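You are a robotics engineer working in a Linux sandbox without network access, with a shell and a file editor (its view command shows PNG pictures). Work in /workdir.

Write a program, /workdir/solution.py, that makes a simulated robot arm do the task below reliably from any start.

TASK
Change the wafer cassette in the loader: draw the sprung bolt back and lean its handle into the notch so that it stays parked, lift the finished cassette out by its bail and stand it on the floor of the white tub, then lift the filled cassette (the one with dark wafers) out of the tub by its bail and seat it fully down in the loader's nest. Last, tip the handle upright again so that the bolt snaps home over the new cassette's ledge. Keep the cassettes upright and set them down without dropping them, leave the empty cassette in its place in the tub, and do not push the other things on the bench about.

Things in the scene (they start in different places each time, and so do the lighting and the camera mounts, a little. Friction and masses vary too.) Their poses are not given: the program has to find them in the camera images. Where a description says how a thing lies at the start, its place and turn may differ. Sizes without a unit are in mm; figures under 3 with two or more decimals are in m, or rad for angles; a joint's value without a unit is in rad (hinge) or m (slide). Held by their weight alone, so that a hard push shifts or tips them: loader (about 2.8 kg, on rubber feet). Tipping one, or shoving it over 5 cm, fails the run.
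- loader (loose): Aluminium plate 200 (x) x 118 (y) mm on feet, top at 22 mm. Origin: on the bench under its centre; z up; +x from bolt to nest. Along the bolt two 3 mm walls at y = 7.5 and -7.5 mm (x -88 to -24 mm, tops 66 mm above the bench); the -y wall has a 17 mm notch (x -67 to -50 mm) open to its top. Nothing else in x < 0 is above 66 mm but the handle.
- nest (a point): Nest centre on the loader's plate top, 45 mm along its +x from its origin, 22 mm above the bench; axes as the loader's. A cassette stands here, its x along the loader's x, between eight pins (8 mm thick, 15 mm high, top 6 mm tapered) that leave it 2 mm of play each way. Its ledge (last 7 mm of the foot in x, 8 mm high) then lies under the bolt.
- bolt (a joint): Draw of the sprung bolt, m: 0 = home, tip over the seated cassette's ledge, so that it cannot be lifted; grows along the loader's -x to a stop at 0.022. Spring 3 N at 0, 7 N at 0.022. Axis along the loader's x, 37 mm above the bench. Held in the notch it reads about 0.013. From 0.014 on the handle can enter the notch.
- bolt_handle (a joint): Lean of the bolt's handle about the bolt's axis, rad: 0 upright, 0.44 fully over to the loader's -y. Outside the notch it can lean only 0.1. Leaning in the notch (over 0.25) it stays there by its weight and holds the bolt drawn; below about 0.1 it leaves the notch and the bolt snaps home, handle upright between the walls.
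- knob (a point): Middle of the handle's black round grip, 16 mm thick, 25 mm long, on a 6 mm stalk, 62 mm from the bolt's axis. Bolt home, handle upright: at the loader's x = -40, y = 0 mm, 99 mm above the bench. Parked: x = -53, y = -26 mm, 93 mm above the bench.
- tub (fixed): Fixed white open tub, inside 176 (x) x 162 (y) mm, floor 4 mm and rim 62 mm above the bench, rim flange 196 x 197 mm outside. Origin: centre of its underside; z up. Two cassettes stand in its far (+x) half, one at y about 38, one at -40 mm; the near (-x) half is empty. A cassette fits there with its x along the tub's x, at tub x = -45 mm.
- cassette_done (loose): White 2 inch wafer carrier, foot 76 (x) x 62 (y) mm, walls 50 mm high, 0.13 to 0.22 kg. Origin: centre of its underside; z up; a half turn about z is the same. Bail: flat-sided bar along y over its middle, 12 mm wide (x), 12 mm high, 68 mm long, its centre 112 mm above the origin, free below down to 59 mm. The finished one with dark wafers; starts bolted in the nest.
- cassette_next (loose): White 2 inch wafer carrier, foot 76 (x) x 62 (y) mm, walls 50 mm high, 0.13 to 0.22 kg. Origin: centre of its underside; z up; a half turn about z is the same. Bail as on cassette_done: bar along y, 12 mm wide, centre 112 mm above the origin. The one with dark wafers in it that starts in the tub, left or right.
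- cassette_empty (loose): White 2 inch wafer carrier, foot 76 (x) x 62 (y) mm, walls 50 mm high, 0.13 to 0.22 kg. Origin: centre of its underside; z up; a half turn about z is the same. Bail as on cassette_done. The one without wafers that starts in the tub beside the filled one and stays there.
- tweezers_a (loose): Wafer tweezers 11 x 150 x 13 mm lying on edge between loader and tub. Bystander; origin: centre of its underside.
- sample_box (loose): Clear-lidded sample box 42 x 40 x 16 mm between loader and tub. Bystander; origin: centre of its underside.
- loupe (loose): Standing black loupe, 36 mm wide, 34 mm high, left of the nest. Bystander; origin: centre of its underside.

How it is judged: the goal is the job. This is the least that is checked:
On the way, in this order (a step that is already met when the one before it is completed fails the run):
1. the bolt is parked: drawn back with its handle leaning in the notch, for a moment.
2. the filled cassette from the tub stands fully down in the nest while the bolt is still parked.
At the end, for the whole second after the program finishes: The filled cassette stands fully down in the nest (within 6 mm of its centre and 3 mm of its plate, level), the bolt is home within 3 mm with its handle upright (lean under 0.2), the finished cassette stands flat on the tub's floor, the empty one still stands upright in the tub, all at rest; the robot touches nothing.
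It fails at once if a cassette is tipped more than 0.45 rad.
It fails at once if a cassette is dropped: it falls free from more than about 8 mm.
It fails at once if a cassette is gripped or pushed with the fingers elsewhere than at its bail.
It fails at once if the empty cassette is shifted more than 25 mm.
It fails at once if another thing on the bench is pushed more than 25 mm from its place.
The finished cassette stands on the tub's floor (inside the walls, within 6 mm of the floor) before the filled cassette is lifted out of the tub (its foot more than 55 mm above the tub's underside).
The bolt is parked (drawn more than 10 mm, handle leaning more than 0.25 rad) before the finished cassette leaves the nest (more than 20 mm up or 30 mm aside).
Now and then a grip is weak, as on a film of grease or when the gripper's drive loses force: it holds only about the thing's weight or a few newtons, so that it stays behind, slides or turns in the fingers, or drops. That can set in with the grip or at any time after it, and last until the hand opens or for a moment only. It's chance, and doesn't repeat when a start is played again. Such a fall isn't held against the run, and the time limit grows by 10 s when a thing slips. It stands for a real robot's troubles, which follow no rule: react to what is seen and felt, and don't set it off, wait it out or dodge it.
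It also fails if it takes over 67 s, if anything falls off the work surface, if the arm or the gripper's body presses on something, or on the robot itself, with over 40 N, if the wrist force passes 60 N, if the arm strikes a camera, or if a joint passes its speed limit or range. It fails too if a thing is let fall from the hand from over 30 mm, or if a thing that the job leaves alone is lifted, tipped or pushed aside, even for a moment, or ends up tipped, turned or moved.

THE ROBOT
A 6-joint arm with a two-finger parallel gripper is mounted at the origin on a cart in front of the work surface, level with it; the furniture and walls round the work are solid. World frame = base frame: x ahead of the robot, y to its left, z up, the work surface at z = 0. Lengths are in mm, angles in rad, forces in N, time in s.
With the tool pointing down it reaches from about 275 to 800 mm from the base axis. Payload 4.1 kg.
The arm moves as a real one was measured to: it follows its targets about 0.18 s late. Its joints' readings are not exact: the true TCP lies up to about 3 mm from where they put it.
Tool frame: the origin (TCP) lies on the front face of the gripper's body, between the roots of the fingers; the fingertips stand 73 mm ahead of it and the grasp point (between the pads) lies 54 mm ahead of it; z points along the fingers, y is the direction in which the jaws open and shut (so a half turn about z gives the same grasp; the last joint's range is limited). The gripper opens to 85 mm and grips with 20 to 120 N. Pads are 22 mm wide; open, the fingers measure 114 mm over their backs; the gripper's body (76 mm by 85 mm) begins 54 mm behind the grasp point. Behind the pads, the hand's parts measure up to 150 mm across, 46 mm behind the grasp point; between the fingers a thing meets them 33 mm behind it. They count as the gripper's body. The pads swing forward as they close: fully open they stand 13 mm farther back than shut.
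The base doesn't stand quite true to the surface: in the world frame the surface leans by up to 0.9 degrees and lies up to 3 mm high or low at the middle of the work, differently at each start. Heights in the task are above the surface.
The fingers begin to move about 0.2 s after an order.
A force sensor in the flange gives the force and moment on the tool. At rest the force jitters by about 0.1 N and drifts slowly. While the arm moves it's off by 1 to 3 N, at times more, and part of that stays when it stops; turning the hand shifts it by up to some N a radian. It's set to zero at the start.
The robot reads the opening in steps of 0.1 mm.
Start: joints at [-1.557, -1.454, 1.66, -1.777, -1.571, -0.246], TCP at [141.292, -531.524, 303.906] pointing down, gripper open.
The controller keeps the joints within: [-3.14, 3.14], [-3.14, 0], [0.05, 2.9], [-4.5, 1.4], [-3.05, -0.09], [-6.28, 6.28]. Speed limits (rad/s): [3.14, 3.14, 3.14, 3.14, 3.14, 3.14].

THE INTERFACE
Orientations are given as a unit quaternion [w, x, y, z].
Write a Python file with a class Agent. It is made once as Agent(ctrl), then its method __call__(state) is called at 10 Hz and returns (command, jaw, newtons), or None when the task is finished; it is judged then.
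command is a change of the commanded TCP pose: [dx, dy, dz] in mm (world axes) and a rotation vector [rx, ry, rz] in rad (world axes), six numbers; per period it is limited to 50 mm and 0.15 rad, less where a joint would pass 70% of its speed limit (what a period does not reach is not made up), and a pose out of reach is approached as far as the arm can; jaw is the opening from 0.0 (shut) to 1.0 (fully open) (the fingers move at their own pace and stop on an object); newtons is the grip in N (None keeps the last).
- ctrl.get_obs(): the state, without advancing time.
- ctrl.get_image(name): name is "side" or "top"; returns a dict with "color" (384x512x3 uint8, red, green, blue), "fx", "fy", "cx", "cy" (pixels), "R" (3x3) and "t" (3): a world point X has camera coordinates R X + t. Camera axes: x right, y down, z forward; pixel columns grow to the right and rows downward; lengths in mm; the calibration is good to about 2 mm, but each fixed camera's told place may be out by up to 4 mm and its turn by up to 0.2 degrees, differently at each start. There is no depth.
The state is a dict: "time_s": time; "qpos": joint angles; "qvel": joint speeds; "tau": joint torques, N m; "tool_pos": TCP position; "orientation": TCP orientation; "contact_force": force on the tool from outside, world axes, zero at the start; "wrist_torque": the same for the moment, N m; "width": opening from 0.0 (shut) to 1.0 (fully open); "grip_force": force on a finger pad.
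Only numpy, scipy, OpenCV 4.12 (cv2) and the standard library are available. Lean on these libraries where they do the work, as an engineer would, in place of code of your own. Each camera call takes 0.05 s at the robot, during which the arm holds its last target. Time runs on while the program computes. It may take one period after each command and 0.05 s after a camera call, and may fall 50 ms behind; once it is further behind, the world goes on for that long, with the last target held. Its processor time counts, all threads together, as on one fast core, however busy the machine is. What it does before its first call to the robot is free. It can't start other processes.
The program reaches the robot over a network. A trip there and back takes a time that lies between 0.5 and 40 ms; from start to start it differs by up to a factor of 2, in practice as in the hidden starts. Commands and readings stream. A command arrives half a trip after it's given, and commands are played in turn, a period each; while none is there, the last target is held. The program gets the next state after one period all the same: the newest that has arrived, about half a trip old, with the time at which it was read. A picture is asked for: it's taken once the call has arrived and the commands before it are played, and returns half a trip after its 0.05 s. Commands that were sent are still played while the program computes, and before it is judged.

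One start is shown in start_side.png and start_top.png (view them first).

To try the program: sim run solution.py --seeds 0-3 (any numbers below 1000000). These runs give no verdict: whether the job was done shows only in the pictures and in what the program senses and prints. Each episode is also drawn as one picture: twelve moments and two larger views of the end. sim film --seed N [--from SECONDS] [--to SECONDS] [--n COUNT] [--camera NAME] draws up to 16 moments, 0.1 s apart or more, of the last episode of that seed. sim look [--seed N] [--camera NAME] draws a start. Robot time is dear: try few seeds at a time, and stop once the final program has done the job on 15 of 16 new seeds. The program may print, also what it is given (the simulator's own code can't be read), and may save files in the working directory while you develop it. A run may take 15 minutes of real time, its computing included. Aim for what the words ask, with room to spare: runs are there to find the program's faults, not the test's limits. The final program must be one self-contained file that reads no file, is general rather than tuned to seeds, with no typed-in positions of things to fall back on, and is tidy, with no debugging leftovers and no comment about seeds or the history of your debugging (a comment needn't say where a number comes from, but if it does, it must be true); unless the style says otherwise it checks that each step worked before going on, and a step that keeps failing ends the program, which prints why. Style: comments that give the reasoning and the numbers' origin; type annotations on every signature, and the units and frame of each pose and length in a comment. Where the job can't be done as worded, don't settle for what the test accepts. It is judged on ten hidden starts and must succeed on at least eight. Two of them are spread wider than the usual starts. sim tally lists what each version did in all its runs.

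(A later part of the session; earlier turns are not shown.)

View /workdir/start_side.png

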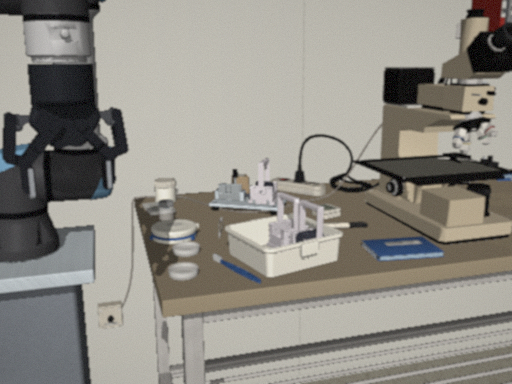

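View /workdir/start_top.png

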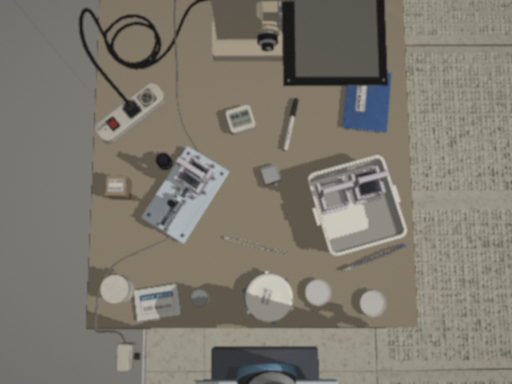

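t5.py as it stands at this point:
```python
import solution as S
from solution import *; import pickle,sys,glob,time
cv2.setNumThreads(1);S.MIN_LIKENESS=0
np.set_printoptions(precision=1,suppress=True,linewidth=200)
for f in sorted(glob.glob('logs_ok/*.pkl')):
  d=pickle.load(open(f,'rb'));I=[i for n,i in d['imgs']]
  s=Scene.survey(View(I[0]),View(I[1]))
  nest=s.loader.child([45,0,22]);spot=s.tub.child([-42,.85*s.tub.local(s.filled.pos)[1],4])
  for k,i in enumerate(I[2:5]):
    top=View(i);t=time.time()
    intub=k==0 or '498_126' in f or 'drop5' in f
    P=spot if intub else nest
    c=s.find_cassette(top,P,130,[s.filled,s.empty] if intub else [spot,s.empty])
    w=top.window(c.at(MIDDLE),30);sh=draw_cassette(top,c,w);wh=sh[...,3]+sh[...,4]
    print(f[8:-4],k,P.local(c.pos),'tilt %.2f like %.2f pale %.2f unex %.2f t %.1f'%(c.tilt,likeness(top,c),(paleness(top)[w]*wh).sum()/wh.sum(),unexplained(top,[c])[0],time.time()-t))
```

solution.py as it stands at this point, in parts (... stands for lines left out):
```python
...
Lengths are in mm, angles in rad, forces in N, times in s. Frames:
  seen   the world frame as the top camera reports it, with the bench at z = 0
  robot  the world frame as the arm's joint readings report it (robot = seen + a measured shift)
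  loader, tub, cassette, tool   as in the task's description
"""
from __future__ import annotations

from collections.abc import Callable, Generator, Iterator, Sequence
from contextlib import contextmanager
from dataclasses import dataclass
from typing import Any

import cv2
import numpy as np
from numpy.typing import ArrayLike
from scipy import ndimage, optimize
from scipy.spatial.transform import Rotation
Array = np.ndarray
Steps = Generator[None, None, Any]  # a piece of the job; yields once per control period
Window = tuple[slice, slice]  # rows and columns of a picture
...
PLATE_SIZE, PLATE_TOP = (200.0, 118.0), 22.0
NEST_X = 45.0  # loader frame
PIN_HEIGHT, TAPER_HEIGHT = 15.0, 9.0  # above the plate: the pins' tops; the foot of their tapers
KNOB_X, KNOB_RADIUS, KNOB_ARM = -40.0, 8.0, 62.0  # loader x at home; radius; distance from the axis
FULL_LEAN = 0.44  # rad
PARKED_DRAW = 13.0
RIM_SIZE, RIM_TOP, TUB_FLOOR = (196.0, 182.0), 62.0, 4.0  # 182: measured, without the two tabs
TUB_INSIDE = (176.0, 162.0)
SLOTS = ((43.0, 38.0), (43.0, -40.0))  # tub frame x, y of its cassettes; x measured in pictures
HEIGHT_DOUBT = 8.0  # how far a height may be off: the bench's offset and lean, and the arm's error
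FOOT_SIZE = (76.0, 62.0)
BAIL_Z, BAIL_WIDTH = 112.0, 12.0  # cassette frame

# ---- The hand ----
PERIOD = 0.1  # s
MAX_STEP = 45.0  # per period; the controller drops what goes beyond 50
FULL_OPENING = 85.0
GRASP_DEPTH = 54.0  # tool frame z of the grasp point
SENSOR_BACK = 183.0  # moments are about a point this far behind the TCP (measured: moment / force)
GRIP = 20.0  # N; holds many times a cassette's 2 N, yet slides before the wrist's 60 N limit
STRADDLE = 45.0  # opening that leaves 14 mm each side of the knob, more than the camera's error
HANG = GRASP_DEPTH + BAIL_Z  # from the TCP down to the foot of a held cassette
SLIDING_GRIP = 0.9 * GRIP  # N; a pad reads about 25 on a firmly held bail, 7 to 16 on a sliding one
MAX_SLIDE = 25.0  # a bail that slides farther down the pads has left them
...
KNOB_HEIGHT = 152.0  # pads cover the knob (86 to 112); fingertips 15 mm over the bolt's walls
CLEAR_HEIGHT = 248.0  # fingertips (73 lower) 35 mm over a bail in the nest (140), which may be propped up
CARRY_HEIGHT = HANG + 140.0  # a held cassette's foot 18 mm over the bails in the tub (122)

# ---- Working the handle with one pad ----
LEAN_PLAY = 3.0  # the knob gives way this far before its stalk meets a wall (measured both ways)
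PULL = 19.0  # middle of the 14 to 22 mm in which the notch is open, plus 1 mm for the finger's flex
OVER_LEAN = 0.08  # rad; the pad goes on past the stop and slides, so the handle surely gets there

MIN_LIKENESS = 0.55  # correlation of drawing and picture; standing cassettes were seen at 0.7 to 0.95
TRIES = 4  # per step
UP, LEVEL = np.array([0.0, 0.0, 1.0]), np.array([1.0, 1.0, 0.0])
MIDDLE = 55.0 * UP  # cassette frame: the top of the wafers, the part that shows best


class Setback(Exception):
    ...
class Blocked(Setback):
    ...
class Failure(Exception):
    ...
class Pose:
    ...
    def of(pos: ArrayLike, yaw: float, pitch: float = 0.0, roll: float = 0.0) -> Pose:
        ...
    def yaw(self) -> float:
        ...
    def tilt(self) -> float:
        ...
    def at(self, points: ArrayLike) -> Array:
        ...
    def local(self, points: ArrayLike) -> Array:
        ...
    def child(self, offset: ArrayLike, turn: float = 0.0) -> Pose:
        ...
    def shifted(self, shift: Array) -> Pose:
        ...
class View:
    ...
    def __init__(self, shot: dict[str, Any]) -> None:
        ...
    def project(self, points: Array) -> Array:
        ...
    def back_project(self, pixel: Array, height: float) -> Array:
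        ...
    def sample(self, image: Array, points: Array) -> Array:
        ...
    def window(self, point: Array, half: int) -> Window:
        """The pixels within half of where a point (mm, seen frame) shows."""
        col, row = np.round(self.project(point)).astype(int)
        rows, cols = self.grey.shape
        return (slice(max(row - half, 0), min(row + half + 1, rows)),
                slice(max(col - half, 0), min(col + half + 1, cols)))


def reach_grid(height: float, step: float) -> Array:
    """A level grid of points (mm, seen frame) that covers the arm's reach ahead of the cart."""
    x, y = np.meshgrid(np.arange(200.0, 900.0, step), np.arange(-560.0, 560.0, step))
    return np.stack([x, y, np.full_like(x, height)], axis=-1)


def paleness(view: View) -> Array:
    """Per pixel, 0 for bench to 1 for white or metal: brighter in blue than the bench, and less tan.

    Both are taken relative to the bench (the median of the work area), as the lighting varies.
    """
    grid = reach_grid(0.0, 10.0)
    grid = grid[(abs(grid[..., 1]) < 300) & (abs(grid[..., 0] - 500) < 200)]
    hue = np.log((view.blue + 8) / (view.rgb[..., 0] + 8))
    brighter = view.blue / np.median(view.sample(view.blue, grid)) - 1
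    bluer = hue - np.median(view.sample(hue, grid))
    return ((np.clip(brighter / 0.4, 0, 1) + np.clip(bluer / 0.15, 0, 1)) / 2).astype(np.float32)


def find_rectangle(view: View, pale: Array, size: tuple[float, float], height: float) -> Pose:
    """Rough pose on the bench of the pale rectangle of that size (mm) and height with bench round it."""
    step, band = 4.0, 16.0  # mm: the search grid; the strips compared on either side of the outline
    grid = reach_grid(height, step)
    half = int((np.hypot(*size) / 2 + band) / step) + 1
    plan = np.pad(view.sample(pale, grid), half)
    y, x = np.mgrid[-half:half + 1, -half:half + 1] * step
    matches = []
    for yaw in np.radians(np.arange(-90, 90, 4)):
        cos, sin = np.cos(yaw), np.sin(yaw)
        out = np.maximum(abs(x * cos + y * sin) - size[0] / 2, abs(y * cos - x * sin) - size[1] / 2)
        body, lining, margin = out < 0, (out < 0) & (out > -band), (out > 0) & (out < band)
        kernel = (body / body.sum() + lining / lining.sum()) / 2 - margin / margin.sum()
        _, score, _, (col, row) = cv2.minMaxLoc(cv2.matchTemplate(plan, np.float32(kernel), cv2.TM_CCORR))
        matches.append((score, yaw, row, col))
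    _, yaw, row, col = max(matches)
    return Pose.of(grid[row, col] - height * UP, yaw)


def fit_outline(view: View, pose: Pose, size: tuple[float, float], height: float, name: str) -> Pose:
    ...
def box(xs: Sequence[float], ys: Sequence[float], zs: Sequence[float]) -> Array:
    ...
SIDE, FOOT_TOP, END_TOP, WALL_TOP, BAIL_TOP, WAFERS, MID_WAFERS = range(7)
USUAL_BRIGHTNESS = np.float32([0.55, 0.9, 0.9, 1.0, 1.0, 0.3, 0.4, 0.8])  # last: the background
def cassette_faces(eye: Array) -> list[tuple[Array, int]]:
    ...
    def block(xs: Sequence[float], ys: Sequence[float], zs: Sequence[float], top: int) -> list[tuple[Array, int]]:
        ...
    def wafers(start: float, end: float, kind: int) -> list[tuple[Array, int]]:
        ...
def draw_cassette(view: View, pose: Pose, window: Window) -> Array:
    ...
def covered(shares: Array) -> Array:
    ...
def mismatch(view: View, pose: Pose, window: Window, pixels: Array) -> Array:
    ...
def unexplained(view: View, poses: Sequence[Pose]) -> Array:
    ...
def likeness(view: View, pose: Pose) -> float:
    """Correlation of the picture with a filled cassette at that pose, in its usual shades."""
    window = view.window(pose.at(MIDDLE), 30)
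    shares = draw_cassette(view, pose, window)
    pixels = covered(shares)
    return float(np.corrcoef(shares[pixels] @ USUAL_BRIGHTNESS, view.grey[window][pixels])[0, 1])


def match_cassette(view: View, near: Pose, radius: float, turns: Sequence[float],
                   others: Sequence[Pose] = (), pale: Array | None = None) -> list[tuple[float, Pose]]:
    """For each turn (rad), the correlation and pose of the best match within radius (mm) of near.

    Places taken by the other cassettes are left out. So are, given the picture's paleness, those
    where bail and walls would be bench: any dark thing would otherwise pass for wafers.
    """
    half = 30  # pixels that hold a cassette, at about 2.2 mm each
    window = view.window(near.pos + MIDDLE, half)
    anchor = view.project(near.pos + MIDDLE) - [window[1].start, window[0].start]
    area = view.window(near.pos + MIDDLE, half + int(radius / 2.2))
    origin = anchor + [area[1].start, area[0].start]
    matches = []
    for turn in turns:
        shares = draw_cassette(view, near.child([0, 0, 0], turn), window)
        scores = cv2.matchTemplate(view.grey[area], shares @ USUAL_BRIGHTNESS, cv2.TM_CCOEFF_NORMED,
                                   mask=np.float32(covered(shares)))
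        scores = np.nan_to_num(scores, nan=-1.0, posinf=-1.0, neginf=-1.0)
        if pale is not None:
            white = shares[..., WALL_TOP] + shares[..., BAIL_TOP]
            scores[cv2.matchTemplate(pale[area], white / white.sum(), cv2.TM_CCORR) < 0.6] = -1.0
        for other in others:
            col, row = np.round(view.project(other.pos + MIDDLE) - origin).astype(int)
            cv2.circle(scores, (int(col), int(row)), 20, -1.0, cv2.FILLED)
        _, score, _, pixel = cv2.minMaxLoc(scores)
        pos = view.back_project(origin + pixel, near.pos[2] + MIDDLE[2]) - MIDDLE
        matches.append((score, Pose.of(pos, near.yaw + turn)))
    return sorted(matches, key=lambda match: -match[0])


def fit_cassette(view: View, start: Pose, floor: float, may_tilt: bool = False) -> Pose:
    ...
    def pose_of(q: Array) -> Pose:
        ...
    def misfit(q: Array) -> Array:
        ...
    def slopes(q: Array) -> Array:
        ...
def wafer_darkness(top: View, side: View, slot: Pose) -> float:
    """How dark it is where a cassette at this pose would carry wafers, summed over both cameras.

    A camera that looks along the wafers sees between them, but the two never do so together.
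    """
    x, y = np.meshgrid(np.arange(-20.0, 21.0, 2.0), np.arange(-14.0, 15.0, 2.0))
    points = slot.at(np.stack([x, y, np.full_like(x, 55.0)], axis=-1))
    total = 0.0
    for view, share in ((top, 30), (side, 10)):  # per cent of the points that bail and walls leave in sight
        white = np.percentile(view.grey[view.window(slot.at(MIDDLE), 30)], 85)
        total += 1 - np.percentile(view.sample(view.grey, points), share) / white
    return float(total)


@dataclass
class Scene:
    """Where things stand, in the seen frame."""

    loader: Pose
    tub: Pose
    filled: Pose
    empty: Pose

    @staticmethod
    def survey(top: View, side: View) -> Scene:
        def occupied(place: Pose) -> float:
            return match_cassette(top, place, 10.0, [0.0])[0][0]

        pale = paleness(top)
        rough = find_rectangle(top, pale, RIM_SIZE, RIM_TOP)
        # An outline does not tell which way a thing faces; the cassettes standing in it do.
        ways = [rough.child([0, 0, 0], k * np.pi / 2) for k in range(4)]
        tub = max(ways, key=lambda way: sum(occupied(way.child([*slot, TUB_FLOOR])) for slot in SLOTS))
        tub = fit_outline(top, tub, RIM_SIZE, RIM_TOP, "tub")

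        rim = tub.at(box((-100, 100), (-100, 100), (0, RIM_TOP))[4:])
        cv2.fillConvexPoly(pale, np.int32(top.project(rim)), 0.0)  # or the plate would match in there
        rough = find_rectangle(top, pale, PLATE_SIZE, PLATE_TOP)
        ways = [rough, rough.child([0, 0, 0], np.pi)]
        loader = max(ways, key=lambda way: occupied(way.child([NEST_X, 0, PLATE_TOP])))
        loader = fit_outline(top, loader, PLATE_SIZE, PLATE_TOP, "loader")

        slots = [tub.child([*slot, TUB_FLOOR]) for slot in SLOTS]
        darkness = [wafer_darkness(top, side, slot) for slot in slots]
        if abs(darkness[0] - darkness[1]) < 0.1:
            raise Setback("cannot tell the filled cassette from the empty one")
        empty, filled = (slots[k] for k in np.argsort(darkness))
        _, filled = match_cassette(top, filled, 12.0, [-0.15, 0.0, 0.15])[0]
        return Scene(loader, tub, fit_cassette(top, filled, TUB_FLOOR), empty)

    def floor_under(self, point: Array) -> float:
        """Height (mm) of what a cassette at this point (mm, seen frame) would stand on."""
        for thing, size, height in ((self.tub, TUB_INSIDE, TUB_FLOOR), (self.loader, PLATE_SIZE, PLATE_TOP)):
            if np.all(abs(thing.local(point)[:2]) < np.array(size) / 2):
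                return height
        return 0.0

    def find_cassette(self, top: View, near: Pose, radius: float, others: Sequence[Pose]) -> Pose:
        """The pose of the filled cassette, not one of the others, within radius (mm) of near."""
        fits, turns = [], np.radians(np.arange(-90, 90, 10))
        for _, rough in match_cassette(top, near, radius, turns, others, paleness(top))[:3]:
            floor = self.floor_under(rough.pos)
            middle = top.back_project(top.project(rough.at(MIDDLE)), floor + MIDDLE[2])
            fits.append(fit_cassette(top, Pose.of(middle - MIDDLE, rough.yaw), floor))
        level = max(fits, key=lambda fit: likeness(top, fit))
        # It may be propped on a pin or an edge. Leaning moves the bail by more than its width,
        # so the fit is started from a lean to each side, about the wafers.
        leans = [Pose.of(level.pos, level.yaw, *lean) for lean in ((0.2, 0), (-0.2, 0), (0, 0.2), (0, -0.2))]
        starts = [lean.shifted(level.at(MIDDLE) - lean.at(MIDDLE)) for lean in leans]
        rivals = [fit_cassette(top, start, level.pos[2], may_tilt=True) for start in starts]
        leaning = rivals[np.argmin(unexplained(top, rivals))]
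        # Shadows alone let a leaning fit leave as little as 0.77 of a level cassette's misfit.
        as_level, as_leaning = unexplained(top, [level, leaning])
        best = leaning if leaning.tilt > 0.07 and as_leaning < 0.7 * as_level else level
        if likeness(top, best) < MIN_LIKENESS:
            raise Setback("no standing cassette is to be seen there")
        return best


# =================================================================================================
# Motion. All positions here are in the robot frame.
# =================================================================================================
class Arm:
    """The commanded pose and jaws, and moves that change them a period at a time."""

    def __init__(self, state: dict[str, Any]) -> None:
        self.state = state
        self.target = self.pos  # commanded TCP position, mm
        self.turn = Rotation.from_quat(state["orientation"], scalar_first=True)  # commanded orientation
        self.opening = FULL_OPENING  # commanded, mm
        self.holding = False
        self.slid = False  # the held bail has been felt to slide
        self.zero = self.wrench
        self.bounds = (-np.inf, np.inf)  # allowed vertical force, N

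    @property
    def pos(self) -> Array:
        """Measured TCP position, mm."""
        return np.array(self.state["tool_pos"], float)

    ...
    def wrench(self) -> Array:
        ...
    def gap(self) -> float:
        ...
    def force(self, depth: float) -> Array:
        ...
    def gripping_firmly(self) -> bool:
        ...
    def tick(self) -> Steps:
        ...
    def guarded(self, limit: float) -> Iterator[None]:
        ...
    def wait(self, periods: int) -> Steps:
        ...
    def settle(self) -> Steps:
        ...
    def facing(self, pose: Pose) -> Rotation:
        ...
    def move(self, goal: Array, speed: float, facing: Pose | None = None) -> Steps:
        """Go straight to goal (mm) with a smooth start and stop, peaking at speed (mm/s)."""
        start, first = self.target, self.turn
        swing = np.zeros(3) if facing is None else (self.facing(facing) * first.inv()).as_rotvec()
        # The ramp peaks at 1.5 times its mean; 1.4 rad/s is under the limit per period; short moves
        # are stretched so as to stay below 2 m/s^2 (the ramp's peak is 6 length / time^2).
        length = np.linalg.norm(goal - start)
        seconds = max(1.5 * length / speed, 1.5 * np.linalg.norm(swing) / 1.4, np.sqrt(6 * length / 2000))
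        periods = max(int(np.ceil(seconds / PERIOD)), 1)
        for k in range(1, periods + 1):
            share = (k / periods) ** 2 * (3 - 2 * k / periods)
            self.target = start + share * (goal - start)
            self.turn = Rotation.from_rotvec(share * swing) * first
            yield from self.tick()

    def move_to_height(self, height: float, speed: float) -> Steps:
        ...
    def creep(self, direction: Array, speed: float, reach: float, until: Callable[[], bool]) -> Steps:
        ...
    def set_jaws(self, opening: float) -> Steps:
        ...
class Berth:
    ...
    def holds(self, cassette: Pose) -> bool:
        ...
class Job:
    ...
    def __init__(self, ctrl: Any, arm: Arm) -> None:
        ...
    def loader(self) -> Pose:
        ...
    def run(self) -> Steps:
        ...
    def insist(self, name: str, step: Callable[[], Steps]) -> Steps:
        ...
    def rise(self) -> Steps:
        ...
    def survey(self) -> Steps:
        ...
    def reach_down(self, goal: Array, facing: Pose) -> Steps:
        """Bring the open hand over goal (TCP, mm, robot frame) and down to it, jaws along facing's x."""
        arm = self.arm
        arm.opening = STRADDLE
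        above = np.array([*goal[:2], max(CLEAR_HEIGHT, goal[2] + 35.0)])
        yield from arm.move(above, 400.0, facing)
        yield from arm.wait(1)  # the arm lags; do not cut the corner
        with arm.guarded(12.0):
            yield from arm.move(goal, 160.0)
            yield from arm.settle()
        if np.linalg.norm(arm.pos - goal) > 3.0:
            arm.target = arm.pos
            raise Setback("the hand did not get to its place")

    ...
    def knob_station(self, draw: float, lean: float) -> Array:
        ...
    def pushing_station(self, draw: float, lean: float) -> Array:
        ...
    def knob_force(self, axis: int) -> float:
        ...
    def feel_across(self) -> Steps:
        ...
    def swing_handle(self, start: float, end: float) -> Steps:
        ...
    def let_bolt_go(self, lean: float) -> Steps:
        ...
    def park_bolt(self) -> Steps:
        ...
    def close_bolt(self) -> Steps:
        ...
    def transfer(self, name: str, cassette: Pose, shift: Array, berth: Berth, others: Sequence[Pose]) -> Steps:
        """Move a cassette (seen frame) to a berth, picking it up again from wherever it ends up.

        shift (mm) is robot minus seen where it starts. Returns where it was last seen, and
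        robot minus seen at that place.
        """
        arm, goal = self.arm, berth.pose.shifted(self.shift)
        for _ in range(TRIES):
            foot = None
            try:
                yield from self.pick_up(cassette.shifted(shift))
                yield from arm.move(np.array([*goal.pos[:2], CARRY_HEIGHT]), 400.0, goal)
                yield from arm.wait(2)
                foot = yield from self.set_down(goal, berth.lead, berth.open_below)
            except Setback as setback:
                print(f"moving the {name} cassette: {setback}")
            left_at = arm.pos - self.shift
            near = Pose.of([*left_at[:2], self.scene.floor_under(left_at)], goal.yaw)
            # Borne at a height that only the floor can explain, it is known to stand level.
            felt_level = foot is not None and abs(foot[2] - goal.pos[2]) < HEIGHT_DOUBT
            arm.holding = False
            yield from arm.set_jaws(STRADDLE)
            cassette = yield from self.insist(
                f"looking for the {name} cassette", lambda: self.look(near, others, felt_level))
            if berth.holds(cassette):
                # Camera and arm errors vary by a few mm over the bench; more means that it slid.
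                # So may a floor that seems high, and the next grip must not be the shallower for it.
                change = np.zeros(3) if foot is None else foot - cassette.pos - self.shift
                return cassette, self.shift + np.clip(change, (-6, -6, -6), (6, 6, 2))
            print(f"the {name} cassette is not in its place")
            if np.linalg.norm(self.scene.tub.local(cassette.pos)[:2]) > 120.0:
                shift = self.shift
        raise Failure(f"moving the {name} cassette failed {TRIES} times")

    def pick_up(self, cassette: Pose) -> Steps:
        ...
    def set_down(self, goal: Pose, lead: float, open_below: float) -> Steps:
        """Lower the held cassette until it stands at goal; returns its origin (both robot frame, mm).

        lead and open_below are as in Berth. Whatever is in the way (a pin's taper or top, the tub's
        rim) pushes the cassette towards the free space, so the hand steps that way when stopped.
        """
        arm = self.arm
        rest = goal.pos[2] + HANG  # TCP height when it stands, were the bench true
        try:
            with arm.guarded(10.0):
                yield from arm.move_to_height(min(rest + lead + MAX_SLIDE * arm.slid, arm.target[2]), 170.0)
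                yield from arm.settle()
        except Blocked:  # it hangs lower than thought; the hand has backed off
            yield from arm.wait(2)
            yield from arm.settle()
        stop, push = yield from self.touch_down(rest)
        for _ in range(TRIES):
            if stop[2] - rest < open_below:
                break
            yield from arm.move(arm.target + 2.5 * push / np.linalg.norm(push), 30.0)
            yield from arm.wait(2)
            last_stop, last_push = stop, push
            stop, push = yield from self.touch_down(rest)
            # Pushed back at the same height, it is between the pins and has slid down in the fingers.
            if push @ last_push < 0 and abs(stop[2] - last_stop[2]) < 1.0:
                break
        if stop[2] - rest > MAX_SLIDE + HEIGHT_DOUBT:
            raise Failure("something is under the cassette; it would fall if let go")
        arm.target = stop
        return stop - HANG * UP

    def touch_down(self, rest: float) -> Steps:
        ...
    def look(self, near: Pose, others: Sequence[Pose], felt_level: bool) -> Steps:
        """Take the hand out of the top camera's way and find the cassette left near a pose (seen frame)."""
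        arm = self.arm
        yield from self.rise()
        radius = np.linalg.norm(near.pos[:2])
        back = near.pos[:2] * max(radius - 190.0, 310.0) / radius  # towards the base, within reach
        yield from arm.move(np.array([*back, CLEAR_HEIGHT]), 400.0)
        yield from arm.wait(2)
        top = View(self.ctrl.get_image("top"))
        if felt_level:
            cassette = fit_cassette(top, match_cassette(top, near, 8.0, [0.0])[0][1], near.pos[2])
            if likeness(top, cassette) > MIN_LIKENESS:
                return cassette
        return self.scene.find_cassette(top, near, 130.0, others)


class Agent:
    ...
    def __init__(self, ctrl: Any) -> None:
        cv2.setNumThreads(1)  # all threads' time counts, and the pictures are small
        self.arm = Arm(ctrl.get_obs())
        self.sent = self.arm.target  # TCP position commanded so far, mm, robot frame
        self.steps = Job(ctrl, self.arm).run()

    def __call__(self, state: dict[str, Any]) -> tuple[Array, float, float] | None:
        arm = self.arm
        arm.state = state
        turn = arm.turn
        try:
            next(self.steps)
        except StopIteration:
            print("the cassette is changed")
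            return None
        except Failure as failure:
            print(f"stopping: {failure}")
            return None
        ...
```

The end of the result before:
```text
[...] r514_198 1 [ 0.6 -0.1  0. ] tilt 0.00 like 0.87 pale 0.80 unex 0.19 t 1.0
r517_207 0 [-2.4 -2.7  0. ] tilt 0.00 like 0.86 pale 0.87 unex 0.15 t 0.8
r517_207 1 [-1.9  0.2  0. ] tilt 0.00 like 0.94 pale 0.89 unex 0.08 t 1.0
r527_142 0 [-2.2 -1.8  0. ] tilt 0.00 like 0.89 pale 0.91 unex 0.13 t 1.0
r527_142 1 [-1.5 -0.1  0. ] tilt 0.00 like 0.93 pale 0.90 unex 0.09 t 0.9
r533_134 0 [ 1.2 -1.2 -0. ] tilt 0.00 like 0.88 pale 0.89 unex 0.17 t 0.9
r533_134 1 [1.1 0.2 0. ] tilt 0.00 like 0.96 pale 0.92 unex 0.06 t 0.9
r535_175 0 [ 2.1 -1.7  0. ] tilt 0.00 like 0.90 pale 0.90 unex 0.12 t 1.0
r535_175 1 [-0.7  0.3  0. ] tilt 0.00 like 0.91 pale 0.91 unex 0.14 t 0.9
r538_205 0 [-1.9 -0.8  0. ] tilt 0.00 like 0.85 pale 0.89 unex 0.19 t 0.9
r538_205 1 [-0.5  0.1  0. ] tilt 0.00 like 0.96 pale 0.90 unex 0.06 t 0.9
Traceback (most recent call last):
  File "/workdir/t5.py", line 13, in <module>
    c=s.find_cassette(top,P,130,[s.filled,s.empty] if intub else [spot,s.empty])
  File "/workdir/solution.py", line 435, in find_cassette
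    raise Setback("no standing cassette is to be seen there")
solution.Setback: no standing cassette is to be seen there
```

```bash
cd /workdir; sed -i "s/S.MIN_LIKENESS=0/S.MIN_LIKENESS=-2/; s/glob.glob('logs_ok\/\*.pkl'))/glob.glob('logs_ok\/*.pkl'))[10:]/; s/    P=spot if/    if '545_150' in f: intub=k==1\n    P=spot if/" t5.py; python3 t5.py
```

```text
r545_150 0 [-0.1 -0.1  0. ] tilt 0.00 like 0.92 pale 0.83 unex 0.11 t 0.9
r545_150 1 [-1.5 -3.8  0. ] tilt 0.00 like 0.89 pale 0.81 unex 0.19 t 0.9
r545_150 2 [2.7 1.6 0. ] tilt 0.00 like 0.95 pale 0.82 unex 0.06 t 0.9
r552_193 0 [-6.3 -2.   0. ] tilt 0.00 like 0.73 pale 0.92 unex 0.21 t 0.9
r552_193 1 [-0.  -0.3  0. ] tilt 0.00 like 0.96 pale 0.89 unex 0.05 t 0.8
r565_127 0 [-4.3 -2.8  0. ] tilt 0.00 like 0.89 pale 0.88 unex 0.18 t 0.9
r565_127 1 [-1.5 -2.1  0. ] tilt 0.00 like 0.94 pale 0.90 unex 0.08 t 0.9
r567_177 0 [ 1.4 -1.7  0. ] tilt 0.00 like 0.89 pale 0.87 unex 0.12 t 1.0
r567_177 1 [0.2 0.5 0. ] tilt 0.00 like 0.94 pale 0.84 unex 0.08 t 0.9
r578_142 0 [-1.2 -1.3  0. ] tilt 0.00 like 0.87 pale 0.92 unex 0.17 t 1.0
r578_142 1 [1.2 0.6 0. ] tilt 0.00 like 0.95 pale 0.72 unex 0.07 t 0.9
x_drop5 0 [  5.6 -34.8   0. ] tilt 0.00 like 0.61 pale 0.97 unex 0.49 t 1.1
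x_drop5 1 [  5.6 -34.7   0. ] tilt 0.00 like 0.61 pale 0.97 unex 0.50 t 1.2
x_drop5 2 [  5.7 -34.5   0. ] tilt 0.00 like 0.61 pale 0.97 unex 0.49 t 1.2
x_drop6 0 [ 0.4 -3.7  0. ] tilt 0.00 like 0.88 pale 0.81 unex 0.19 t 0.8
x_drop6 1 [-106.8    2.6    0. ] tilt 0.00 like 0.54 pale 0.90 unex 0.62 t 1.1
x_drop6 2 [-106.2 -124.   -22. ] tilt 0.00 like 0.42 pale 0.65 unex 0.70 t 1.3
x_lying 0 [-0.8 -2.9  0. ] tilt 0.00 like 0.89 pale 0.88 unex 0.16 t 1.0
x_lying 1 [-89.1  -1.2  12.5] tilt 0.30 like 0.55 pale 0.90 unex 0.38 t 1.0
x_lying 2 [-78.3 -11.2   0. ] tilt 0.00 like 0.62 pale 0.92 unex 0.47 t 1.2
x_pitch 0 [-0.9 -3.3  0. ] tilt 0.00 like 0.89 pale 0.89 unex 0.16 t 1.0
x_pitch 1 [-8.1 -2.3  9.4] tilt 0.23 like 0.91 pale 0.91 unex 0.10 t 1.2
x_pitch 2 [-7.6 -2.2  9.2] tilt 0.22 like 0.91 pale 0.91 unex 0.11 t 1.2
x_roll 0 [ 0.3 -1.9  0. ] tilt 0.00 like 0.89 pale 0.91 unex 0.13 t 1.0
x_roll 1 [ 0.5 -8.   7.8] tilt 0.23 like 0.94 pale 0.87 unex 0.07 t 1.0
x_roll 2 [-1.7 -0.5  0. ] tilt 0.00 like 0.93 pale 0.90 unex 0.08 t 1.0
```

```bash
cd /workdir; python3 - <<'E'
s=open('solution.py').read()
def rep(x,y,n=1):
    global s
    assert s.count(x)==n,(x,s.count(x))
    s=s.replace(x,y)
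def between(a,b,new):
    global s
    i=s.index(a);j=s.index(b,i);s=s[:i]+new+s[j:]
between("def reach_grid(","def paleness",'''def level_grid(half_x: float, half_y: float, height: float, step: float) -> Array:
    """Points (mm, seen frame) at one height, to either side of the middle of the arm's reach."""
    x, y = np.meshgrid(np.arange(-half_x, half_x + 1, step), np.arange(-half_y, half_y + 1, step))
    return np.stack([x + np.mean(REACH), y, np.full_like(x, height)], axis=-1)


''')
rep('''    grid = reach_grid(0.0, 10.0)
    grid = grid[(abs(grid[..., 1]) < 300) & (abs(grid[..., 0] - 500) < 200)]
''','''    grid = level_grid(200.0, 300.0, 0.0, 10.0)
''')
between("    grid = reach_grid(height, step)","    y, x = np.mgrid",'''    half = int((np.hypot(*size) / 2 + band) / step) + 1  # of the kernel, in grid steps
    grid = level_grid(np.ptp(REACH) / 2 + half * step, 450.0 + half * step, height, step)
    plan = view.sample(pale, grid)
''')
rep("grid[row, col] - height","grid[row + half, col + half] - height")
rep("PERIOD = 0.1  # s\n","REACH = (275.0, 800.0)  # from the base's axis\nPERIOD = 0.1  # s\n")
rep("max(radius - 190.0, 310.0)","max(radius - 190.0, REACH[0] + 35.0)")
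between("MIN_LIKENESS = 0.55","TRIES = 4","")
rep('''def match_cassette(''','''def credible(view: View, pose: Pose) -> bool:
    """Is a filled cassette really there? Real ones scored over 0.5, toppled ones and others under 0.2."""
    return likeness(view, pose) - unexplained(view, [pose])[0] > 0.3


def match_cassette(''')
rep("if likeness(top, best) < MIN_LIKENESS:","if not credible(top, best):")
rep("if likeness(top, cassette) > MIN_LIKENESS:","if credible(top, cassette):")
between("        # The ramp peaks at 1.5","        periods = max(",'''        # The ramp peaks at 1.5 times its mean. The controller would cut a turn of over 1.5 rad/s,
        # or 2.2 rad/s of the last joint, which also has to undo the base's turn. Short moves are
        # stretched to stay below 2 m/s^2 (the ramp's peak is 6 length / time^2).
        length, angle = np.linalg.norm(goal - start), np.linalg.norm(swing)
        base_turn = abs(np.arctan2(goal[1], goal[0]) - np.arctan2(start[1], start[0]))
        seconds = max(1.5 * max(length / speed, angle / 1.4, (angle + base_turn) / 1.6), np.sqrt(6 * length / 2000))
''')
between("        self.target = self.pos  # commanded TCP","        self.opening = FULL",'''        self.target: Array  # wanted TCP position, mm
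        self.turn: Rotation  # wanted orientation
        self.sent: tuple[Array, Rotation]  # the same two, as commanded so far
        self.start_from_readings()
''')
rep('''    @property
    def pos(self)''','''    def start_from_readings(self) -> None:
        """Take the pose of the resting arm for the controller's target."""
        self.target, self.turn = self.pos, Rotation.from_quat(self.state["orientation"], scalar_first=True)
        self.sent = (self.target, self.turn)

    def command(self) -> tuple[Array, float, float]:
        """This period's order. What is too far for one step follows in the next."""
        pos, turn = self.sent
        step = self.target - pos
        step = step * MAX_STEP / max(np.linalg.norm(step), MAX_STEP)
        self.sent = (pos + step, self.turn)
        return np.concatenate([step, (self.turn * turn.inv()).as_rotvec()]), self.opening / FULL_OPENING, GRIP

    @property
    def pos(self)''')
rep("            arm.target = arm.pos\n            raise Setback(\"the hand did","            arm.start_from_readings()\n            raise Setback(\"the hand did")
s=s[:s.index("        self.sent = self.arm.target  #")]+'''        self.steps = Job(ctrl, self.arm).run()

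    def __call__(self, state: dict[str, Any]) -> tuple[Array, float, float] | None:
        self.arm.state = state
        try:
            next(self.steps)
        except StopIteration:
            print("the cassette is changed")
            return None
        except Failure as failure:
            print(f"stopping: {failure}")
            return None
        return self.arm.command()
'''
rep('''            cassette = yield from self.insist(
                f"looking for the {name} cassette", lambda: self.look(near, others, felt_level))
''','''            asides = itertools.cycle((0.0, -0.4, 0.4))  # a new try moves the arm and its shadow
            cassette = yield from self.insist(
                f"looking for the {name} cassette", lambda: self.look(near, others, felt_level, next(asides)))
''')
rep("from collections.abc","import itertools\nfrom collections.abc")
between("    def look(","        yield from arm.wait(2)\n        top",'''    def look(self, near: Pose, others: Sequence[Pose], felt_level: bool, aside: float) -> Steps:
        """Find the cassette that was left near a pose (seen frame); returns its pose.

        The hand first leaves the top camera's way: towards the base, and round it by aside (rad).
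        """
        arm = self.arm
        yield from self.rise()
        radius = max(np.linalg.norm(near.pos[:2]) - 190.0, REACH[0] + 35.0)
        bearing = np.arctan2(near.pos[1], near.pos[0]) + aside
        yield from arm.move(np.array([radius * np.cos(bearing), radius * np.sin(bearing), CLEAR_HEIGHT]), 400.0)
''')
open('solution.py','w').write(s)
E
cat > t6.py <<'E'
import solution as S
from solution import *; import pickle,glob
rec=[]
mm=cv2.minMaxLoc
def spy(a): rec.append(a.copy()); return mm(a)
for f in sorted(glob.glob('logs_ok/r*.pkl')):
  d=pickle.load(open(f,'rb'));I=[i for n,i in d['imgs']]
  rec.clear();cv2.minMaxLoc=spy;s=Scene.survey(View(I[0]),View(I[1]));cv2.minMaxLoc=mm
  big=[r for r in rec if r.size>5000];o=[]
  for B in(big[:45],big[45:]):
    m=np.max(B,0);_,a,_,l=mm(m);cv2.circle(m,l,25,-1,-1);o+=[round(a,2),round(float(m.max()),2)]
  print(f,o,np.round(s.loader.pos-d['L'][0],1))
E
python3 t6.py; cat solution.py | sed -n '395,800p'
```

```text
logs_ok/r498_126.pkl [0.59, 0.44, 0.71, 0.31] [-0. -0.  0.]
logs_ok/r500_245.pkl [0.68, 0.5, 0.78, 0.37] [-0. -0.  0.]
logs_ok/r503_214.pkl [0.69, 0.47, 0.8, 0.3] [ 0. -0.  0.]
logs_ok/r505_218.pkl [0.58, 0.47, 0.77, 0.4] [-0. -0.  0.]
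logs_ok/r514_198.pkl [0.63, 0.45, 0.76, 0.35] [-0. -0.  0.]
logs_ok/r517_207.pkl [0.65, 0.5, 0.78, 0.38] [0. 0. 0.]
logs_ok/r527_142.pkl [0.69, 0.52, 0.83, 0.39] [0. 0. 0.]
logs_ok/r533_134.pkl [0.66, 0.53, 0.82, 0.33] [-0. -0.  0.]
logs_ok/r535_175.pkl [0.64, 0.5, 0.79, 0.33] [0. 0. 0.]
logs_ok/r538_205.pkl [0.68, 0.5, 0.81, 0.35] [0. 0. 0.]
logs_ok/r545_150.pkl [0.66, 0.48, 0.78, 0.34] [0. 0. 0.]
logs_ok/r552_193.pkl [0.65, 0.51, 0.8, 0.37] [-0.  0.  0.]
logs_ok/r565_127.pkl [0.56, 0.45, 0.69, 0.37] [ 0. -0.  0.]
logs_ok/r567_177.pkl [0.65, 0.49, 0.77, 0.34] [-0. -0.  0.]
logs_ok/r578_142.pkl [0.68, 0.52, 0.79, 0.39] [-0. -0.  0.]
        # An outline does not tell which way a thing faces; the cassettes standing in it do.
        ways = [rough.child([0, 0, 0], k * np.pi / 2) for k in range(4)]
        tub = max(ways, key=lambda way: sum(occupied(way.child([*slot, TUB_FLOOR])) for slot in SLOTS))
        tub = fit_outline(top, tub, RIM_SIZE, RIM_TOP, "tub")

        rim = tub.at(box((-100, 100), (-100, 100), (0, RIM_TOP))[4:])
        cv2.fillConvexPoly(pale, np.int32(top.project(rim)), 0.0)  # or the plate would match in there
        rough = find_rectangle(top, pale, PLATE_SIZE, PLATE_TOP)
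        ways = [rough, rough.child([0, 0, 0], np.pi)]
        loader = max(ways, key=lambda way: occupied(way.child([NEST_X, 0, PLATE_TOP])))
        loader = fit_outline(top, loader, PLATE_SIZE, PLATE_TOP, "loader")

        slots = [tub.child([*slot, TUB_FLOOR]) for slot in SLOTS]
        darkness = [wafer_darkness(top, side, slot) for slot in slots]
        if abs(darkness[0] - darkness[1]) < 0.1:
            raise Setback("cannot tell the filled cassette from the empty one")
        empty, filled = (slots[k] for k in np.argsort(darkness))
        _, filled = match_cassette(top, filled, 12.0, [-0.15, 0.0, 0.15])[0]
        return Scene(loader, tub, fit_cassette(top, filled, TUB_FLOOR), empty)

    def floor_under(self, point: Array) -> float:
        """Height (mm) of what a cassette at this point (mm, seen frame) would stand on."""
        for thing, size, height in ((self.tub, TUB_INSIDE, TUB_FLOOR), (self.loader, PLATE_SIZE, PLATE_TOP)):
            if np.all(abs(thing.local(point)[:2]) < np.array(size) / 2):
                return height
        return 0.0

    def find_cassette(self, top: View, near: Pose, radius: float, others: Sequence[Pose]) -> Pose:
        """The pose of the filled cassette, not one of the others, within radius (mm) of near."""
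        fits, turns = [], np.radians(np.arange(-90, 90, 10))
        for _, rough in match_cassette(top, near, radius, turns, others, paleness(top))[:3]:
            floor = self.floor_under(rough.pos)
            middle = top.back_project(top.project(rough.at(MIDDLE)), floor + MIDDLE[2])
            fits.append(fit_cassette(top, Pose.of(middle - MIDDLE, rough.yaw), floor))
        level = max(fits, key=lambda fit: likeness(top, fit))
        # It may be propped on a pin or an edge. Leaning moves the bail by more than its width,
        # so the fit is started from a lean to each side, about the wafers.
        leans = [Pose.of(level.pos, level.yaw, *lean) for lean in ((0.2, 0), (-0.2, 0), (0, 0.2), (0, -0.2))]
        starts = [lean.shifted(level.at(MIDDLE) - lean.at(MIDDLE)) for lean in leans]
        rivals = [fit_cassette(top, start, level.pos[2], may_tilt=True) for start in starts]
        leaning = rivals[np.argmin(unexplained(top, rivals))]
        # Shadows alone let a leaning fit leave as little as 0.77 of a level cassette's misfit.
        as_level, as_leaning = unexplained(top, [level, leaning])
        best = leaning if leaning.tilt > 0.07 and as_leaning < 0.7 * as_level else level
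        if not credible(top, best):
            raise Setback("no standing cassette is to be seen there")
        return best


# =================================================================================================
# Motion. All positions here are in the robot frame.
# =================================================================================================
class Arm:
    """The commanded pose and jaws, and moves that change them a period at a time."""

    def __init__(self, state: dict[str, Any]) -> None:
        self.state = state
        self.target: Array  # wanted TCP position, mm
        self.turn: Rotation  # wanted orientation
        self.sent: tuple[Array, Rotation]  # the same two, as commanded so far
        self.start_from_readings()
        self.opening = FULL_OPENING  # commanded, mm
        self.holding = False
        self.slid = False  # the held bail has been felt to slide
        self.zero = self.wrench
        self.bounds = (-np.inf, np.inf)  # allowed vertical force, N

    def start_from_readings(self) -> None:
        """Take the pose of the resting arm for the controller's target."""
        self.target, self.turn = self.pos, Rotation.from_quat(self.state["orientation"], scalar_first=True)
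        self.sent = (self.target, self.turn)

    def command(self) -> tuple[Array, float, float]:
        """This period's order. What is too far for one step follows in the next."""
        pos, turn = self.sent
        step = self.target - pos
        step = step * MAX_STEP / max(np.linalg.norm(step), MAX_STEP)
        self.sent = (pos + step, self.turn)
        return np.concatenate([step, (self.turn * turn.inv()).as_rotvec()]), self.opening / FULL_OPENING, GRIP

    @property
    def pos(self) -> Array:
        """Measured TCP position, mm."""
        return np.array(self.state["tool_pos"], float)

    @property
    def wrench(self) -> Array:
        return np.concatenate([self.state["contact_force"], self.state["wrist_torque"]])

    @property
    def gap(self) -> float:
        """Measured opening, mm."""
        return self.state["width"] * FULL_OPENING

    def force(self, depth: float) -> Array:
        """Force (N, robot axes) since the last tare, on a point depth mm below the TCP.

        The level part comes from the moment: on so long a lever it is several times less noisy.
        """
        load = self.wrench - self.zero
        lever = (SENSOR_BACK + depth) / 1000
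        return np.array([-load[4] / lever, load[3] / lever, load[2]])

    @property
    def gripping_firmly(self) -> bool:
        return self.state["grip_force"] > SLIDING_GRIP

    def tick(self) -> Steps:
        """Let one period pass, and watch the grip and the vertical force."""
        yield
        if self.holding and self.gap < BAIL_WIDTH / 2:
            self.holding, self.opening = False, STRADDLE
            # A sinking hand must not follow the cassette down and land on its bail.
            self.target = np.array([*self.target[:2], max(self.target[2], self.pos[2] + MAX_SLIDE)])
            raise Setback("the cassette slipped out of the fingers")
        self.slid = self.holding and (self.slid or not self.gripping_firmly)
        low, high = self.bounds
        if not low < self.wrench[2] < high:
            self.target = self.pos + (6.0 if self.wrench[2] >= high else -2.0) * UP
            raise Blocked("the hand met something on its way")

    @contextmanager
    def guarded(self, limit: float) -> Iterator[None]:
        """Meanwhile, give way and raise Blocked if the vertical force changes by over limit (N)."""
        self.bounds = (self.wrench[2] - limit, self.wrench[2] + limit)
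        try:
            yield
        finally:
            self.bounds = (-np.inf, np.inf)

    def wait(self, periods: int) -> Steps:
        for _ in range(periods):
            yield from self.tick()

    def settle(self) -> Steps:
        """Wait for the arm to catch up with its target, then tare the sensor, whose zero wanders."""
        readings = []
        for _ in range(8):
            yield from self.tick()
            readings.append(self.wrench)
            if len(readings) >= 2 and np.linalg.norm(self.pos - self.target) < 1.0:
                break
        self.zero = np.mean(readings[-2:], axis=0)

    def facing(self, pose: Pose) -> Rotation:
        """Of the two orientations that point down the pose's z with the jaws along its x, the nearer."""
        x, y, z = pose.rot.T
        options = [Rotation.from_matrix(np.column_stack([s * y, s * x, -z])) for s in (1, -1)]
        return min(options, key=lambda option: (option * self.turn.inv()).magnitude())

    def move(self, goal: Array, speed: float, facing: Pose | None = None) -> Steps:
        """Go straight to goal (mm) with a smooth start and stop, peaking at speed (mm/s)."""
        start, first = self.target, self.turn
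        swing = np.zeros(3) if facing is None else (self.facing(facing) * first.inv()).as_rotvec()
        # The ramp peaks at 1.5 times its mean. The controller would cut a turn of over 1.5 rad/s,
        # or 2.2 rad/s of the last joint, which also has to undo the base's turn. Short moves are
        # stretched to stay below 2 m/s^2 (the ramp's peak is 6 length / time^2).
        length, angle = np.linalg.norm(goal - start), np.linalg.norm(swing)
        base_turn = abs(np.arctan2(goal[1], goal[0]) - np.arctan2(start[1], start[0]))
        seconds = max(1.5 * max(length / speed, angle / 1.4, (angle + base_turn) / 1.6), np.sqrt(6 * length / 2000))
        periods = max(int(np.ceil(seconds / PERIOD)), 1)
        for k in range(1, periods + 1):
            share = (k / periods) ** 2 * (3 - 2 * k / periods)
            self.target = start + share * (goal - start)
            self.turn = Rotation.from_rotvec(share * swing) * first
            yield from self.tick()

    def move_to_height(self, height: float, speed: float) -> Steps:
        """Go straight up or down to a TCP height (mm)."""
        yield from self.move(np.array([*self.target[:2], height]), speed)

    def creep(self, direction: Array, speed: float, reach: float, until: Callable[[], bool]) -> Steps:
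        """Move along direction at speed (mm/s), at most reach (mm), until the condition holds.

        Returns the TCP position (mm) midway between the readings before and after, or None.
        """
        end, before = self.target @ direction + reach, self.pos
        for _ in range(int(reach / speed / PERIOD) + 4):  # 4 more for the arm's lag
            self.target = self.target + direction * min(speed * PERIOD, end - self.target @ direction)
            yield from self.tick()
            if until():
                return (before + self.pos) / 2
            before = self.pos
        return None

    def set_jaws(self, opening: float) -> Steps:
        """Order an opening (mm) and wait until the fingers have stopped."""
        self.opening = opening
        yield from self.wait(3)  # they start 0.2 s after the order
        for _ in range(10):
            before = self.gap
            yield from self.tick()
            if abs(self.gap - before) < 0.3:
                return


# =================================================================================================
# The job
# =================================================================================================
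@dataclass(frozen=True)
class Berth:
    """A place for a cassette."""

    pose: Pose  # of the cassette standing there, seen frame
    slack: float  # how far from there it may be seen, mm
    lead: float  # height above there from which the way down is felt out, mm
    open_below: float  # below this height above there, only the floor can bear a cassette, mm

    def holds(self, cassette: Pose) -> bool:
        """Does a cassette (seen frame) stand level and square in this place?"""
        square = abs(np.sin(cassette.yaw - self.pose.yaw)) < 0.15
        return cassette.tilt < 0.05 and square and abs(self.pose.local(cassette.pos)[:2]).max() < self.slack


class Job:
    """The steps of the cassette change."""

    def __init__(self, ctrl: Any, arm: Arm) -> None:
        self.ctrl, self.arm = ctrl, arm
        self.scene: Scene
        self.shift = np.zeros(3)  # robot minus seen at the loader, mm; found by touch

    @property
    def loader(self) -> Pose:
        """The loader in the robot frame."""
        return self.scene.loader.shifted(self.shift)

    def run(self) -> Steps:
        yield from self.insist("finding the loader and the tub", self.survey)
        yield from self.insist("touching the knob", self.feel_across)
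        yield from self.insist("parking the bolt", self.park_bolt)
        scene = self.scene
        # Slack: 2 mm of play and the camera's error. Lead: over the pins and the bolt's tip.
        nest = Berth(scene.loader.child([NEST_X, 0, PLATE_TOP]), 4.5, PIN_HEIGHT + 5.0, TAPER_HEIGHT - 1.0)
        # The finished cassette goes midway between the tub's near wall and the filled one's foot:
        # in line with that one, away from the empty one, and a little inwards of the rounded corner.
        x, y, _ = scene.tub.local(scene.filled.pos)
        spot = scene.tub.child([(x - FOOT_SIZE[0] / 2 - TUB_INSIDE[0] / 2) / 2, 0.85 * y, TUB_FLOOR])
        tub = Berth(spot, 10.0, HEIGHT_DOUBT + 6.0, MAX_SLIDE + HEIGHT_DOUBT)

        done, tub_shift = yield from self.transfer("finished", nest.pose, self.shift, tub, [scene.filled, scene.empty])
        yield from self.transfer("filled", scene.filled, tub_shift, nest, [done, scene.empty])
        yield from self.insist("closing the bolt", self.close_bolt)
        yield from self.arm.settle()

    def insist(self, name: str, step: Callable[[], Steps]) -> Steps:
        """Do a step, lifting the hand clear and trying again after a Setback."""
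        for _ in range(TRIES):
            try:
                return (yield from step())
            except Setback as setback:
                print(f"{name}: {setback}")
                yield from self.rise()
        raise Failure(f"{name} failed {TRIES} times")

    def rise(self) -> Steps:
        yield from self.arm.move_to_height(max(self.arm.target[2], CLEAR_HEIGHT), 300.0)

    def survey(self) -> Steps:
        self.scene = Scene.survey(View(self.ctrl.get_image("top")), View(self.ctrl.get_image("side")))
        yield from self.arm.tick()

    def reach_down(self, goal: Array, facing: Pose) -> Steps:
        """Bring the open hand over goal (TCP, mm, robot frame) and down to it, jaws along facing's x."""
        arm = self.arm
        arm.opening = STRADDLE
        above = np.array([*goal[:2], max(CLEAR_HEIGHT, goal[2] + 35.0)])
        yield from arm.move(above, 400.0, facing)
        yield from arm.wait(1)  # the arm lags; do not cut the corner
        with arm.guarded(12.0):
            yield from arm.move(goal, 160.0)
            yield from arm.settle()
        if np.linalg.norm(arm.pos - goal) > 3.0:
            arm.start_from_readings()
            raise Setback("the hand did not get to its place")

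    # ---- The bolt. One pad pushes the knob and the other stays clear: a gripped knob would tie the
    # stiff arm to the handle's arc and drag the loader. The spring presses the knob on the pad, and
    # that friction swings the handle. ----
    def knob_station(self, draw: float, lean: float) -> Array:
        """TCP position (mm, robot frame) that centres the jaws on the knob at this draw (mm) and lean."""
        drop = KNOB_ARM * (1 - np.cos(lean))
        return self.loader.at([KNOB_X - draw, -KNOB_ARM * np.sin(lean), KNOB_HEIGHT - drop])

    def pushing_station(self, draw: float, lean: float) -> Array:
        """TCP position (mm, robot frame) at which the nest-side pad holds the knob at this draw (mm)."""
        return self.knob_station(draw + STRADDLE / 2 - KNOB_RADIUS, lean)

    def knob_force(self, axis: int) -> float:
        """Force (N) of the knob on the hand along one of the loader's axes."""
        return float(self.arm.force(60.0) @ self.loader.rot[:, axis])

    def feel_across(self) -> Steps:
        """Measure the shift along the loader's y by pushing the handle against its -y wall."""
        arm, across = self.arm, self.loader.rot[:, 1]
        centre = self.knob_station(0.0, 0.0)
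        yield from self.reach_down(centre, self.loader.child([0, 0, 0], np.pi / 2))
        travel = STRADDLE / 2 - KNOB_RADIUS + LEAN_PLAY  # to the touch, were the camera right
        yield from arm.move(centre - 4.0 * across, 60.0)
        # Slowly: the contact is stiff (up to 9 N/mm), and the arm needs 0.2 s to turn back.
        touch = yield from arm.creep(-across, 8.0, 28.0, lambda: self.knob_force(1) > 0.8)
        if touch is None:
            yield from arm.move(centre, 100.0)
            raise Setback("the knob was not felt")
        self.shift = self.shift + across * ((touch - centre) @ across + travel)
        arm.target = touch + 6.0 * across
        yield from arm.tick()

    def swing_handle(self, start: float, end: float) -> Steps:
        """With the bolt drawn, carry the knob along its arc from one lean to another (rad)."""
        for lean in np.linspace(start, end, 12)[1:]:
            self.arm.target = self.pushing_station(PULL, lean)
            yield from self.arm.tick()
            if abs(self.knob_force(1)) > 12.0:  # more than friction can give
                self.arm.target = self.pushing_station(PULL, lean + 0.2 * np.sign(start - end))
                raise Setback("the handle is in the finger's way")
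        yield from self.arm.wait(2)

    def let_bolt_go(self, lean: float) -> Steps:
        """Let the spring take the bolt forward, lift the hand, and return the draw (mm) at which it stopped."""
        arm, along = self.arm, self.loader.rot[:, 0]
        parted = yield from arm.creep(along, 16.0, PULL + 6.0, lambda: self.knob_force(0) < 1.2)
        draw = float((self.pushing_station(0.0, lean) - (arm.pos if parted is None else parted)) @ along)
        yield from arm.move(arm.target + 3.0 * along, 60.0)
        yield from self.rise()
        return draw

    def park_bolt(self) -> Steps:
        """Draw the bolt and lean it into the notch. The first touch gives the shift along the loader's x."""
        arm, along = self.arm, self.loader.rot[:, 0]
        centre = self.knob_station(0.0, 0.0)
        if arm.target[2] > KNOB_HEIGHT + 5.0:
            yield from self.reach_down(centre, self.loader)
        else:  # still round the knob: turn on the spot
            yield from arm.move(centre, 100.0, self.loader)
            yield from arm.wait(1)
            yield from arm.settle()
        touch = yield from arm.creep(-along, 14.0, 30.0, lambda: self.knob_force(0) > 1.5)  # half the preload
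        if touch is None:
            raise Setback("the bolt's spring was not felt")
        self.shift = self.shift + along * ((touch - self.pushing_station(0.0, 0.0)) @ along)
        yield from arm.move(self.pushing_station(PULL, 0.0), 50.0)
        yield from arm.wait(1)
        yield from self.swing_handle(0.0, FULL_LEAN + OVER_LEAN)
        draw = yield from self.let_bolt_go(FULL_LEAN + OVER_LEAN)
        if abs(draw - PARKED_DRAW) > 4.0:
            raise Setback(f"the bolt came to rest drawn {draw:.0f} mm, not in the notch")

    def close_bolt(self) -> Steps:
        """Ease the handle off the notch's edge, tip it upright and let the spring drive the bolt home."""
        lean = FULL_LEAN - 0.04  # the 22 mm pad covers the knob even if it is not right over
        yield from self.reach_down(self.knob_station(PARKED_DRAW + 6.0, lean), self.loader)
        yield from self.arm.move(self.pushing_station(PULL, lean), 40.0)
        yield from self.arm.wait(1)
        yield from self.swing_handle(lean, -OVER_LEAN)
        draw = yield from self.let_bolt_go(-OVER_LEAN)
        if draw > PARKED_DRAW - 4.0:
            raise Setback("the handle stayed in the notch")
        if draw > 3.0:
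            raise Failure(f"something stops the bolt {draw:.0f} mm short of home")

    # ---- The cassettes ----
    def transfer(self, name: str, cassette: Pose, shift: Array, berth: Berth, others: Sequence[Pose]) -> Steps:
        """Move a cassette (seen frame) to a berth, picking it up again from wherever it ends up.

        shift (mm) is robot minus seen where it starts. Returns where it was last seen, and
        robot minus seen at that place.
        """
        arm, goal = self.arm, berth.pose.shifted(self.shift)
        for _ in range(TRIES):
            foot = None
            try:
                yield from self.pick_up(cassette.shifted(shift))
                yield from arm.move(np.array([*goal.pos[:2], CARRY_HEIGHT]), 400.0, goal)
                yield from arm.wait(2)
                foot = yield from self.set_down(goal, berth.lead, berth.open_below)
            except Setback as setback:
                print(f"moving the {name} cassette: {setback}")
            left_at = arm.pos - self.shift
            near = Pose.of([*left_at[:2], self.scene.floor_under(left_at)], goal.yaw)
            # Borne at a height that only the floor can explain, it is known to stand level.
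            felt_level = foot is not None and abs(foot[2] - goal.pos[2]) < HEIGHT_DOUBT
            arm.holding = False
            yield from arm.set_jaws(STRADDLE)
            asides = itertools.cycle((0.0, -0.4, 0.4))  # a new try moves the arm and its shadow
            cassette = yield from self.insist(
                f"looking for the {name} cassette", lambda: self.look(near, others, felt_level, next(asides)))
            if berth.holds(cassette):
                # Camera and arm errors vary by a few mm over the bench; more means that it slid.
                # So may a floor that seems high, and the next grip must not be the shallower for it.
                change = np.zeros(3) if foot is None else foot - cassette.pos - self.shift
                return cassette, self.shift + np.clip(change, (-6, -6, -6), (6, 6, 2))
            print(f"the {name} cassette is not in its place")
            if np.linalg.norm(self.scene.tub.local(cassette.pos)[:2]) > 120.0:
                shift = self.shift
        raise Failure(f"moving the {name} cassette failed {TRIES} times")

    def pick_up(self, cassette: Pose) -> Steps:
        """Grip a cassette (robot frame) by its bail and lift it to carrying height."""
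        arm = self.arm
        yield from self.reach_down(cassette.at(HANG * UP), cassette)
        yield from arm.set_jaws(0.0)
        if abs(arm.gap - BAIL_WIDTH) > 4.0:
            raise Setback(f"the jaws shut to {arm.gap:.0f} mm, not on the bail")
        arm.holding = True
        lift = PIN_HEIGHT + 3.0
```

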